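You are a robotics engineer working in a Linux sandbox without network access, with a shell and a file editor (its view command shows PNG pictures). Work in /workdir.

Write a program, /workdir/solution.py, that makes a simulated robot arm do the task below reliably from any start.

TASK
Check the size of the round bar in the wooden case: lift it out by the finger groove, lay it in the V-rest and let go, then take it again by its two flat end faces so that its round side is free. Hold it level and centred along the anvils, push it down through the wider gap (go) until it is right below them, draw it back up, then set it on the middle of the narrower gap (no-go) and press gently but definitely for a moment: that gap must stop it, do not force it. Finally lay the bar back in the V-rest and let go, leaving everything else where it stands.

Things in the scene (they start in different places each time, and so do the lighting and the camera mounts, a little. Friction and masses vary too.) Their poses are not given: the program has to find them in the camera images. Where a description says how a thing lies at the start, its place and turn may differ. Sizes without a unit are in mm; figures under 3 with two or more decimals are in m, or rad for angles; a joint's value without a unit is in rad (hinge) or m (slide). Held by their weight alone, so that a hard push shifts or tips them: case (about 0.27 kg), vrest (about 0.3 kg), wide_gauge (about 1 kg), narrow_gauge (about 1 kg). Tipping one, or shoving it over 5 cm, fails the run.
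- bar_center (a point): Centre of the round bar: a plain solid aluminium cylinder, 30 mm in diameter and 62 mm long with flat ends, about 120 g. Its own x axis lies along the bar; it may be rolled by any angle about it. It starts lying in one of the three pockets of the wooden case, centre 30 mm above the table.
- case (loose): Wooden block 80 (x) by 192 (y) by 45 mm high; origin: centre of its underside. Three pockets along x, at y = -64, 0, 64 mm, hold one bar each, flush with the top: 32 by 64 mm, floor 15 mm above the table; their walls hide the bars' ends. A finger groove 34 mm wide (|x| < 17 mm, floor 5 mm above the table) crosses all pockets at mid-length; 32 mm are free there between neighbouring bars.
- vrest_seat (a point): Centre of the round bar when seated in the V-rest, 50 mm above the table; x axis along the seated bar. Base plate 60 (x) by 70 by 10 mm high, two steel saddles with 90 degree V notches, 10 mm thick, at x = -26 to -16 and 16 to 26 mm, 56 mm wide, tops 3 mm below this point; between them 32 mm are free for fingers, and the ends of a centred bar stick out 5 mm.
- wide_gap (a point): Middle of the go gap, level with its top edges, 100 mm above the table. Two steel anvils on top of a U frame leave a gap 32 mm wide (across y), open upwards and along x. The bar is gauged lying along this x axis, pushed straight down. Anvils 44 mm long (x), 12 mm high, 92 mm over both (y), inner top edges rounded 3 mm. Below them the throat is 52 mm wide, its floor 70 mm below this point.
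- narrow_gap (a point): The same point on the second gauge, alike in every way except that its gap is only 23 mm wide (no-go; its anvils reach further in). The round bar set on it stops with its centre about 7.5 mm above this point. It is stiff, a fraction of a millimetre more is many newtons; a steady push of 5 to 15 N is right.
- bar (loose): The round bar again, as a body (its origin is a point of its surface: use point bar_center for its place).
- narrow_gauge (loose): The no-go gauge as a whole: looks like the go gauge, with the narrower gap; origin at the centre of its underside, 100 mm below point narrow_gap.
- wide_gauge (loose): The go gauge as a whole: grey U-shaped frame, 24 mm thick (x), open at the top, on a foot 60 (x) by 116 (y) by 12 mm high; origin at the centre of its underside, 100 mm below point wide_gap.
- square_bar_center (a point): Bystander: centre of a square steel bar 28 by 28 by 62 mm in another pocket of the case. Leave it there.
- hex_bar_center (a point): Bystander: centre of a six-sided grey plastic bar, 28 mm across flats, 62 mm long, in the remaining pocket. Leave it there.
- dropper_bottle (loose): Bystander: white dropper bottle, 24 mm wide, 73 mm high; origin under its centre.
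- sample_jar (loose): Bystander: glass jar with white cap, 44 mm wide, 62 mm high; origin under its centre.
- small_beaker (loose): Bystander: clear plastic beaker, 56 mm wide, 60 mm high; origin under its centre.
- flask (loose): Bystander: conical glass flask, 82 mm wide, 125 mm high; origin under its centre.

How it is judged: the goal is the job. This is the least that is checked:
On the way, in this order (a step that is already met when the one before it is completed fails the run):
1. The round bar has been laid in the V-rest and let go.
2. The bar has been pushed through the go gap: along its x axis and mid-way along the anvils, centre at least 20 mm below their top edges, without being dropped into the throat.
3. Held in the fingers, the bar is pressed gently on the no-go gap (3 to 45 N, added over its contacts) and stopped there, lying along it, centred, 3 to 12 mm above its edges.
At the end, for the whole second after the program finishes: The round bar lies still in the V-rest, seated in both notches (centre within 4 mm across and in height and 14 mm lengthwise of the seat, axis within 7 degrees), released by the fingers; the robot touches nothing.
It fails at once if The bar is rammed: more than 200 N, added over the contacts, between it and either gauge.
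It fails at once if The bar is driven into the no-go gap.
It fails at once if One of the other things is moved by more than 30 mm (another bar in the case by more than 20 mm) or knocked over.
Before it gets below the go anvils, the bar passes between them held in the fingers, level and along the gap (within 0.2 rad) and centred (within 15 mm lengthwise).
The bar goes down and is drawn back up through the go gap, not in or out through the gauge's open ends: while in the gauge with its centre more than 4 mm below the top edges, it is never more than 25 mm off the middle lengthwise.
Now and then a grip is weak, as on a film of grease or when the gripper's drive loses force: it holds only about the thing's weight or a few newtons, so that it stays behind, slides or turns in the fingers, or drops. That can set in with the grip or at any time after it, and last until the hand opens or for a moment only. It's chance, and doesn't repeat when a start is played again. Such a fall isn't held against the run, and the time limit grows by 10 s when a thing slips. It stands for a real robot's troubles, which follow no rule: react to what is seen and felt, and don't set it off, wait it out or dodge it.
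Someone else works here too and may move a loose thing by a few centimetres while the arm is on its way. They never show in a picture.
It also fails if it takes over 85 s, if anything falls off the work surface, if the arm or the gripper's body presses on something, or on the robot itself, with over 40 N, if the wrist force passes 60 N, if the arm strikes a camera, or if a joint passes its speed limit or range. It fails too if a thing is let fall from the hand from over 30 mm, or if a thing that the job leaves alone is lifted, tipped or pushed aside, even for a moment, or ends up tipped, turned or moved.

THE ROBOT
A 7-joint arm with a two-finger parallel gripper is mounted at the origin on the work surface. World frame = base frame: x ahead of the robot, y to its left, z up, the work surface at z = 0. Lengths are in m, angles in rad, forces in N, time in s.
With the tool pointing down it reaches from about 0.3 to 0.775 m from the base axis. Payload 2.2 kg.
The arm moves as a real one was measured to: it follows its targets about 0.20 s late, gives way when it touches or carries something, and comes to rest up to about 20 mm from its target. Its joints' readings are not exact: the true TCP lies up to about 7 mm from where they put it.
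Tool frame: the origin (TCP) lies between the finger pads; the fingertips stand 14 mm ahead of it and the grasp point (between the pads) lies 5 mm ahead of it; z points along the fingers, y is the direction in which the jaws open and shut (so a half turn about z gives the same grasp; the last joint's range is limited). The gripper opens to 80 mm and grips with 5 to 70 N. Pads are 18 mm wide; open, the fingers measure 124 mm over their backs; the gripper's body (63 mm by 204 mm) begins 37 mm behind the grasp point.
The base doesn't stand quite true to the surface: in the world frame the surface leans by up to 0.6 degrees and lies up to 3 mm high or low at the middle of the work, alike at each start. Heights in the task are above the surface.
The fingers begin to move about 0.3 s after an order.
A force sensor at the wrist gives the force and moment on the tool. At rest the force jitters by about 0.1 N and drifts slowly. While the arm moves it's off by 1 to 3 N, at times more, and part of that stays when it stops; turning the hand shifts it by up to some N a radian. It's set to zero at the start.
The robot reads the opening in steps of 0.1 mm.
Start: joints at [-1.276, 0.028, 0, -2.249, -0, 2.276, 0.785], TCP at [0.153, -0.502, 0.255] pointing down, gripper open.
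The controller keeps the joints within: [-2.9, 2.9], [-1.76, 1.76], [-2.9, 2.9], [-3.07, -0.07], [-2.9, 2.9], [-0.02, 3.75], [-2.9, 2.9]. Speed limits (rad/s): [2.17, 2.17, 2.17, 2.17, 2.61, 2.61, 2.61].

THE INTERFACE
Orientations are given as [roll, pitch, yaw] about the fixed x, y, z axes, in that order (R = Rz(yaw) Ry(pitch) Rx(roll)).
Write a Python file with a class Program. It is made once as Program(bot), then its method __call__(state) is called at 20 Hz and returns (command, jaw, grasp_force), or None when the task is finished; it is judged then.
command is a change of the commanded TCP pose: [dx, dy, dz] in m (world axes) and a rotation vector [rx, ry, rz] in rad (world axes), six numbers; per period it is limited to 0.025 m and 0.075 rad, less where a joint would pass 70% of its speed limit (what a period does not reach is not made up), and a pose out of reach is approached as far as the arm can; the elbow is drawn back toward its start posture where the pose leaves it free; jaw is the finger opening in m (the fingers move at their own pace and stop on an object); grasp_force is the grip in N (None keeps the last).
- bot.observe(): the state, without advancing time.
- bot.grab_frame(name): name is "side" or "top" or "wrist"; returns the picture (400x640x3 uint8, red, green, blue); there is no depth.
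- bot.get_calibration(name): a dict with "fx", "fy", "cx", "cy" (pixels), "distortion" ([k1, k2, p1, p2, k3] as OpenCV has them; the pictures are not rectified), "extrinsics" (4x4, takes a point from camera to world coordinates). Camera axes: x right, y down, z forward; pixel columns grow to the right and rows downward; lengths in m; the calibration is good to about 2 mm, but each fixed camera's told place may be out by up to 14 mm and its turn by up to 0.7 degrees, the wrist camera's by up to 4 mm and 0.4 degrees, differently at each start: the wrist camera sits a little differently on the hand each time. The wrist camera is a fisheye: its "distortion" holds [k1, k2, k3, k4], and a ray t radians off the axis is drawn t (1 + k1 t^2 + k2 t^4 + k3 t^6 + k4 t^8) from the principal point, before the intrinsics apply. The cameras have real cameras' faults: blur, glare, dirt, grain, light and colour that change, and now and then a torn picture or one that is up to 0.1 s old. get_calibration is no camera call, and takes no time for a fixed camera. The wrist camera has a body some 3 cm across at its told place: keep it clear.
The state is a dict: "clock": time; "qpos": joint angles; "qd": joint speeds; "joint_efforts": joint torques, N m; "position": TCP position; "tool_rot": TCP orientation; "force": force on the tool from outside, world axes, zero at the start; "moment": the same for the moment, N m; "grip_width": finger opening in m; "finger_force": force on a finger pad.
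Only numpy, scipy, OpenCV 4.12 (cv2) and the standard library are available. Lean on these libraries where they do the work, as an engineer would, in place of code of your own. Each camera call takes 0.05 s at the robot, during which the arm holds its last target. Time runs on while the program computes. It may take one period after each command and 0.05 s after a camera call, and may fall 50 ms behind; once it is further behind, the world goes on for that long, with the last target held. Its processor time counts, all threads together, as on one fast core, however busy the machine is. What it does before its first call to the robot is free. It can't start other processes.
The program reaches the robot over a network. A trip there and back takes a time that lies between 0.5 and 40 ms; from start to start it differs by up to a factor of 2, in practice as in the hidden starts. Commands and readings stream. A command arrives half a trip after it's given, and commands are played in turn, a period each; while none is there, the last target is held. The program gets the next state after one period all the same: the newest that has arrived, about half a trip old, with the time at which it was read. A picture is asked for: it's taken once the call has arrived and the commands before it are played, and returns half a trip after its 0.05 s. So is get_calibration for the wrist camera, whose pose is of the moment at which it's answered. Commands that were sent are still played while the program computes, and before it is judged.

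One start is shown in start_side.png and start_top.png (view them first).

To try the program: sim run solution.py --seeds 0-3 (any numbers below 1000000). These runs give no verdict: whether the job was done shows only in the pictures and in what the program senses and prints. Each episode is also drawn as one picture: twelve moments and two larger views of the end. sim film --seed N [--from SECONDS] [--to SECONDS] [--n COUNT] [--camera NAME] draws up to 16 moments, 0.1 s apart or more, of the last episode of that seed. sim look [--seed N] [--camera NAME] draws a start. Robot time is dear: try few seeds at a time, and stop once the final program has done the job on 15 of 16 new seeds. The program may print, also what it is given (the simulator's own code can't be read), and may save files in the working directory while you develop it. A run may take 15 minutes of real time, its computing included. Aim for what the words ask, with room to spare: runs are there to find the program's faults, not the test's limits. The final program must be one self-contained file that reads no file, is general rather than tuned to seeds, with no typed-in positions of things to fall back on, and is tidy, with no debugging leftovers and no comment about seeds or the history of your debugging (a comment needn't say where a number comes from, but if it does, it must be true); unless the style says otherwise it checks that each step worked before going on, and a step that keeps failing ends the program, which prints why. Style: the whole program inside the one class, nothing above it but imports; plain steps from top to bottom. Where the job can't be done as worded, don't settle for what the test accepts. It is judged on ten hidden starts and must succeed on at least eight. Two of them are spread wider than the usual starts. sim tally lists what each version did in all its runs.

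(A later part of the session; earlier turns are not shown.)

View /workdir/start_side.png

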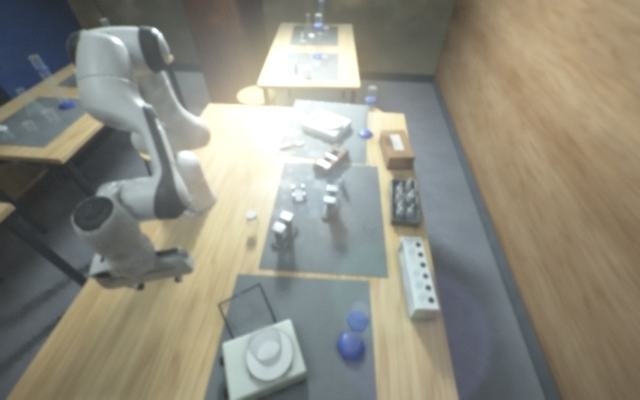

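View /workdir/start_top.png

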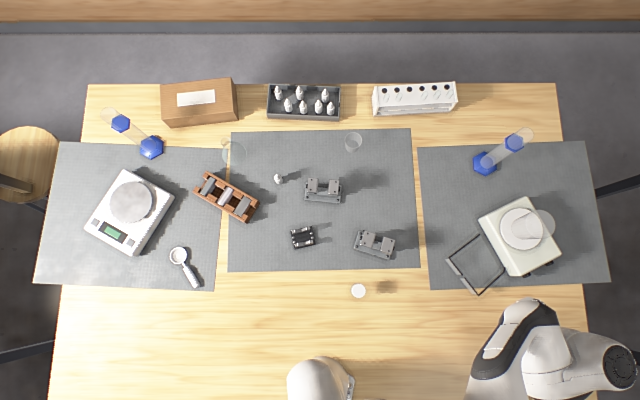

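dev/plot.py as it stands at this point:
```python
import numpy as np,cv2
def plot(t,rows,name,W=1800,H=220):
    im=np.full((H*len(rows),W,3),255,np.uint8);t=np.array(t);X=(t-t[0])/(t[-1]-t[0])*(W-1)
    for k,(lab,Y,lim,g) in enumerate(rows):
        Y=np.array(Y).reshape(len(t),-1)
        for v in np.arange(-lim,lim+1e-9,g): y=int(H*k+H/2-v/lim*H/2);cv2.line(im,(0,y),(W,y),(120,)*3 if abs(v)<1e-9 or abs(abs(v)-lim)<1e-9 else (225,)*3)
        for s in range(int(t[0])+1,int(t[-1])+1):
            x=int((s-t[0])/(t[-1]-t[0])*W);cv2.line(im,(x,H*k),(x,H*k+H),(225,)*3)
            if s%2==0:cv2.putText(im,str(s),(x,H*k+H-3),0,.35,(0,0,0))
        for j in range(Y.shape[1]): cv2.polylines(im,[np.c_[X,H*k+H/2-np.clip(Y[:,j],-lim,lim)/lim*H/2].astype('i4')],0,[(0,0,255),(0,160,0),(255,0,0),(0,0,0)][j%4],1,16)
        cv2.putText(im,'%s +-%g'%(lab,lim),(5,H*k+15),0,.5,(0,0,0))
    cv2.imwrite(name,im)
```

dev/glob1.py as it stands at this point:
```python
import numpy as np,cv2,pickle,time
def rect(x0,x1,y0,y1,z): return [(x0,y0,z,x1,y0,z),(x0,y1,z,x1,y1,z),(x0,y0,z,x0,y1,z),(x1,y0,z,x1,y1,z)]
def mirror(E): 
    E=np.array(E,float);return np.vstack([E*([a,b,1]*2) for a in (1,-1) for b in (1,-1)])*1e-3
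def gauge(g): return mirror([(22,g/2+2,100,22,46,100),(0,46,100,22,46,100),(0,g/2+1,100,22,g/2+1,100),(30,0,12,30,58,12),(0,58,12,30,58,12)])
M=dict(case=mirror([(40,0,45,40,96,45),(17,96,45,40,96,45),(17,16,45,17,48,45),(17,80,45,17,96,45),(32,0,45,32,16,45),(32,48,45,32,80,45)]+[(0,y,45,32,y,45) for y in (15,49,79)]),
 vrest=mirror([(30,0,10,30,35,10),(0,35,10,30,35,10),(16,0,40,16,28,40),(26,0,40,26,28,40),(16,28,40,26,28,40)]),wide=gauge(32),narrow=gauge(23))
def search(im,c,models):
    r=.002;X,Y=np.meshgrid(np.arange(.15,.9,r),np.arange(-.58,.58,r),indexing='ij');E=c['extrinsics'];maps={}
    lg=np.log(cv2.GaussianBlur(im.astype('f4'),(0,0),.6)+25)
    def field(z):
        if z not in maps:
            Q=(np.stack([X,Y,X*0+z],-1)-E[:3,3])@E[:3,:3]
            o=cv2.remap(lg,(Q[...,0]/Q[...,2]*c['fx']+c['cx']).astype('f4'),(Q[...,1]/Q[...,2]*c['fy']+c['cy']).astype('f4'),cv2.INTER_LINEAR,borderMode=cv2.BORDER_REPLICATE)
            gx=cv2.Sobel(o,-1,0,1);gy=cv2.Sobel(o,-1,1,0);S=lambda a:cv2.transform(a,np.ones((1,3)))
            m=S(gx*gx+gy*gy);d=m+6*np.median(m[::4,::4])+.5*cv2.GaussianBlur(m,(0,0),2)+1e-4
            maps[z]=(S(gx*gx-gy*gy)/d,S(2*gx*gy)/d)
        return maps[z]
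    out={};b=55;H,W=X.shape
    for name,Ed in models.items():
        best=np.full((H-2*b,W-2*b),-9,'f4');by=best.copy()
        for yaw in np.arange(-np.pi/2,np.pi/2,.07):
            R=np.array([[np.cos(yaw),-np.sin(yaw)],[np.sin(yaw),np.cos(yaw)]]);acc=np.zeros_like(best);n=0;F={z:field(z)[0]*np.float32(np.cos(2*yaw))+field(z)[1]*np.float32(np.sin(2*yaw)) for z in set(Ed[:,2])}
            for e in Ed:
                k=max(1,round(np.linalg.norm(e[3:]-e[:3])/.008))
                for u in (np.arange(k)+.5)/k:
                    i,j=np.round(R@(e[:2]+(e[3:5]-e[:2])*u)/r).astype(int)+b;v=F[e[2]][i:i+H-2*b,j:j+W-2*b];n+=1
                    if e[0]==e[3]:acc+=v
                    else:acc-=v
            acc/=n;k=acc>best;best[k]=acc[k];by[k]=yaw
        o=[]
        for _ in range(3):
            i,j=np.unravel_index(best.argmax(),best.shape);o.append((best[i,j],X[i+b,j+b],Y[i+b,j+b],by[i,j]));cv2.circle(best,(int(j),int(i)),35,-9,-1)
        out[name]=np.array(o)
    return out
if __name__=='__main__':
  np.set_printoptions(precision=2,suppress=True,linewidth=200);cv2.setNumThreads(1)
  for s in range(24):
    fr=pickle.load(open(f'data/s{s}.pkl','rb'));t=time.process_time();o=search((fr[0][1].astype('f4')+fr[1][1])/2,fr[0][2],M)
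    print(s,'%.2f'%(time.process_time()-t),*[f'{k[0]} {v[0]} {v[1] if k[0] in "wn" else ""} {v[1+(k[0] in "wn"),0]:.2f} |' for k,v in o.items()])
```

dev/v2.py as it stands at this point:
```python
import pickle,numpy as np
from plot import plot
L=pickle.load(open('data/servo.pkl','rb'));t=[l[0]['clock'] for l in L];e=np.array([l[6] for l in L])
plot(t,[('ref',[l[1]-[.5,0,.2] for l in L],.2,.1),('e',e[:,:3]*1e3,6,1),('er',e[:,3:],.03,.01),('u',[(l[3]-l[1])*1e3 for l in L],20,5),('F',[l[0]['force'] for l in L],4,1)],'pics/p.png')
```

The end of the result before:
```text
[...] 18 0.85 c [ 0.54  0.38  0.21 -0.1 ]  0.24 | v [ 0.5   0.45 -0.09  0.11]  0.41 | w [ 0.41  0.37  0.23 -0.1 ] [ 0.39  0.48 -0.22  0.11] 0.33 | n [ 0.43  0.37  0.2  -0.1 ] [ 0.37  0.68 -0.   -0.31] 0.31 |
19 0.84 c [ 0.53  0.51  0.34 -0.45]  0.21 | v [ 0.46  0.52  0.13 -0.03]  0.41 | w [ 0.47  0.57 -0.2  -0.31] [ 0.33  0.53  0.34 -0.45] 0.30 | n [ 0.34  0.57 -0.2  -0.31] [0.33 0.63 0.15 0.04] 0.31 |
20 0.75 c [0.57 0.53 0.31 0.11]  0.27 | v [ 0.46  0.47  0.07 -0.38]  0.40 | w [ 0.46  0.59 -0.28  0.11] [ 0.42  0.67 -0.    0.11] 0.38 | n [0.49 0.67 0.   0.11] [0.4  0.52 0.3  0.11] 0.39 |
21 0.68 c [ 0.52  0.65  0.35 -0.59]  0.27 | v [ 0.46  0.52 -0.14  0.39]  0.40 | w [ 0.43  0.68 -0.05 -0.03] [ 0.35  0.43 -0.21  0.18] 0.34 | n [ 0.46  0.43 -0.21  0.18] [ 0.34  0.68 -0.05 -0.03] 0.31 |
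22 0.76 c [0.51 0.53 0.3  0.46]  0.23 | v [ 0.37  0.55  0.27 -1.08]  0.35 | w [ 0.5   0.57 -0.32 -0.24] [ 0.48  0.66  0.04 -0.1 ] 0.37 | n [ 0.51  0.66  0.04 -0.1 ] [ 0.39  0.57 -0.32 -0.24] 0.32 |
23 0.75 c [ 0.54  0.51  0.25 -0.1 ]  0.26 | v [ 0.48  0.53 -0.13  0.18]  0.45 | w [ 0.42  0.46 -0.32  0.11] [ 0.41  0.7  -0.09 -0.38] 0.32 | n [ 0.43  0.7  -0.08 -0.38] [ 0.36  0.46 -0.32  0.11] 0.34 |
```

```bash
cd /workdir; cat > dev/mk_collect2.py <<'E'
src=open('dev/glob1.py').read().split("if __name__")[0]+open('dev/kin.py').read()+'''
Kq=np.array([40,30,50,25,35,25,10.]);Kx=np.array([400]*3+[15]*3);FR=np.array([.82,1.15,.72,.85,.82,.6,.36])
class Program:
    def __init__(s,bot):
        s.bot=bot; s.g=s.run(); s.log=[]; s.I=np.zeros(6); s.fr=np.zeros(7); s.frames=[];s.jaw=.08
    def __call__(s,st):
        s.st=st; s.x=np.array(st['position']); s.X=Ro.from_euler('xyz',st['tool_rot'])
        if not hasattr(s,'p'):
            s.p=s.x.copy(); s.R=s.X; T=fk(Q0);s.cp=T[:3,3]; s.cR=Ro.from_matrix(T[:3,:3]); s.hist=[(s.p,s.R)]*6
        return next(s.g,None)
    def step(s):
        h=s.hist=s.hist[1:]+[(s.p,s.R)];q=s.st['qpos']
        e=np.r_[h[0][0]-s.x,(h[0][1]*s.X.inv()).as_rotvec()]
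        v=np.r_[h[-1][0]-h[-2][0],(h[-1][1]*h[-2][1].inv()).as_rotvec()]*20
        J=jac(q);Jf=jac(q,.0986);K=np.diag(Kq)+Jf.T*Kx@Jf;Ji=np.linalg.pinv(J);N=np.eye(7)-Ji@J
        s.fr+=.7*(np.tanh((Ji@(v+5*e)+N@s.st['qd'])/.006)-s.fr)
        slow=1/(1+(np.linalg.norm(v[:3])/.05)**2+(np.linalg.norm(v[3:])/.2)**2);lim=np.array([.003]*3+[.01]*3)
        s.I+=.06*slow*np.clip(e,-lim,lim)
        u=s.I+J@np.linalg.solve(K,.95*FR*s.fr+Jf[2]*2.3)
        cp=s.p+u[:3];cR=Ro.from_rotvec(u[3:])*s.R
        c=np.r_[cp-s.cp,(cR*s.cR.inv()).as_rotvec()];s.cp=cp;s.cR=cR
        s.log.append((dict(s.st),s.p.copy(),s.R.as_matrix(),cp,cR.as_matrix(),s.I.copy(),e))
        return c,s.jaw,20
    def go(s,p,yaw,hold=10):
        p0=s.p.copy();R0=s.R;R1=Ro.from_euler('xyz',[np.pi,0,yaw]);rv=(R1*R0.inv()).as_rotvec();d=np.linalg.norm(p-p0)
        n=int(20*max(.4+d/.25,2.2*d**.5,np.linalg.norm(rv)/.7))
        for i in range(1,n+1+hold):
            u=min(i/n,1);u=u**3*(10-15*u+6*u*u)
            s.p=p0+(np.array(p)-p0)*u;s.R=Ro.from_rotvec(rv*u)*R0
            yield s.step()
    def snap(s,n,tag=None):
        im=s.bot.grab_frame(n);st=dict(s.bot.observe());c=s.bot.get_calibration(n);s.frames.append((n,im,c,st,tag));return im,c
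    def run(s):
        s.snap('wrist');im,c=s.snap('top');o=search(im,c,M);case=o['case'][0]
        far=lambda a,bs,d:[x for x in a if all(np.hypot(*(x[1:3]-b[1:3]))>d for b in bs)]
        g=far(sorted(list(o['wide'])+list(o['narrow']),key=lambda x:-x[0]),[case],.13);g=[g[0],far(g,[g[0]],.08)[0]]
        v=far(o['vrest'],[case]+g,.075)[0]
        P=lambda b,yaw,back,z:np.array([b[1]-back*np.cos(yaw),b[2]-back*np.sin(yaw),z])
        yield from s.go(P(case,case[3],.04,.19),case[3]);s.snap('wrist',('case',case))
        s.jaw=.044
        yield from s.go(P(case,case[3],.03,.125),case[3]);s.snap('wrist',('case',case))
        yield from s.go(P(case,case[3],.0,.16),case[3]);s.snap('wrist',('case',case))
        yield from s.go(P(v,v[3],.04,.17),v[3]);s.snap('wrist',('vrest',v))
        yield from s.go(P(v,v[3],.03,.12),v[3]);s.snap('wrist',('vrest',v))
        s.jaw=.08
        y=v[3]+np.pi/2
        yield from s.go(P(v,y,.01,.14),y);s.snap('wrist',('vrest',v))
        for b in g:
            y=b[3]+np.pi/2
            yield from s.go(P(b,y,.05,.17),y);s.snap('wrist',('gauge',b))
            yield from s.go(P(b,y,.0,.145),y);s.snap('wrist',('gauge',b))
        k='%06d'%(abs(c['extrinsics'][0,3])*1e6)
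        pickle.dump((s.frames,s.log),open('data/s_%s.pkl'%k,'wb'));print('KEY',k)
'''
open('dev/collect2.py','w').write(src)
E
python3 dev/mk_collect2.py; cat > dev/ren.py <<'E'
import re,os,sys
t=open(sys.argv[1]).read()
for s,k in re.findall(r'seed (\d+): .*?KEY (\d+)',t,re.S):
    if os.path.exists(f'data/s_{k}.pkl'):os.rename(f'data/s_{k}.pkl',f'data/{sys.argv[2]}{s}.pkl')
E
sim run dev/collect2.py --seeds 0-5 | tee dev/last.log; python3 dev/ren.py dev/last.log w; cat > dev/v2.py <<'E'
import pickle,numpy as np,cv2
from plot import plot
fr,L=pickle.load(open('data/w3.pkl','rb'));t=[l[0]['clock'] for l in L];e=np.array([l[6] for l in L])
plot(t,[('ref',[l[1]-[.5,0,.2] for l in L],.3,.1),('e',e[:,:3]*1e3,6,1),('er',e[:,3:],.03,.01),('I',[l[5][:3]*1e3 for l in L],10,5),('F',[l[0]['force'] for l in L],4,1)],'pics/p.png')
F=[pickle.load(open(f'data/w{s}.pkl','rb'))[0] for s in range(6)]
for nm,ix in dict(a=(2,3,4),b=(5,6,7),c=(8,9,10)).items():
    cv2.imwrite(f'pics/m{nm}.png',np.vstack([np.hstack([f[i][1][:350,20:620,::-1] for i in ix]) for f in F]))
E
python3 dev/v2.py
```

View /workdir/pics/p.png

View /workdir/pics/ma.png

View /workdir/pics/mb.png

View /workdir/pics/mc.png

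```text
seed 0: ran (20.73 s, 0.85 s of it while the program computed)
  peaks (forces smoothed over 0.04 s; joint_speed as a share of its limit): {'wrist_N': 1.31, 'joint_speed': 0.51}
  printed:
    KEY 296210
seed 1: ran (20.75 s, 0.86 s of it while the program computed)
  peaks (forces smoothed over 0.04 s; joint_speed as a share of its limit): {'wrist_N': 1.32, 'joint_speed': 0.5}
  printed:
    KEY 268909
seed 2: ran (22.47 s, 0.88 s of it while the program computed)
  peaks (forces smoothed over 0.04 s; joint_speed as a share of its limit): {'wrist_N': 1.42, 'joint_speed': 0.5}; upsets: ['vrest was moved 19 mm at 3.5 s']
  printed:
    KEY 287446
seed 3: ran (21.5 s, 0.82 s of it while the program computed)
  peaks (forces smoothed over 0.04 s; joint_speed as a share of its limit): {'wrist_N': 1.23, 'joint_speed': 0.56}; upsets: ['vrest was moved 25 mm at 2.9 s']
  printed:
    KEY 299540
seed 4: ran (22.21 s, 0.78 s of it while the program computed)
  peaks (forces smoothed over 0.04 s; joint_speed as a share of its limit): {'wrist_N': 1.42, 'joint_speed': 0.5}
  printed:
    KEY 271605
seed 5: ran (22.05 s, 0.79 s of it while the program computed)
  peaks (forces smoothed over 0.04 s; joint_speed as a share of its limit): {'wrist_N': 1.66, 'joint_speed': 0.7}
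  printed:
    KEY 282948
seed 0 drawn, picture: /workdir/pics/film_34_0.png
seed 1 drawn, picture: /workdir/pics/film_34_1.png
seed 2 drawn, picture: /workdir/pics/film_34_2.png
seed 3 drawn, picture: /workdir/pics/film_34_3.png
seed 4 drawn, picture: /workdir/pics/film_34_4.png
seed 5 drawn, picture: /workdir/pics/film_34_5.png
6 run
```

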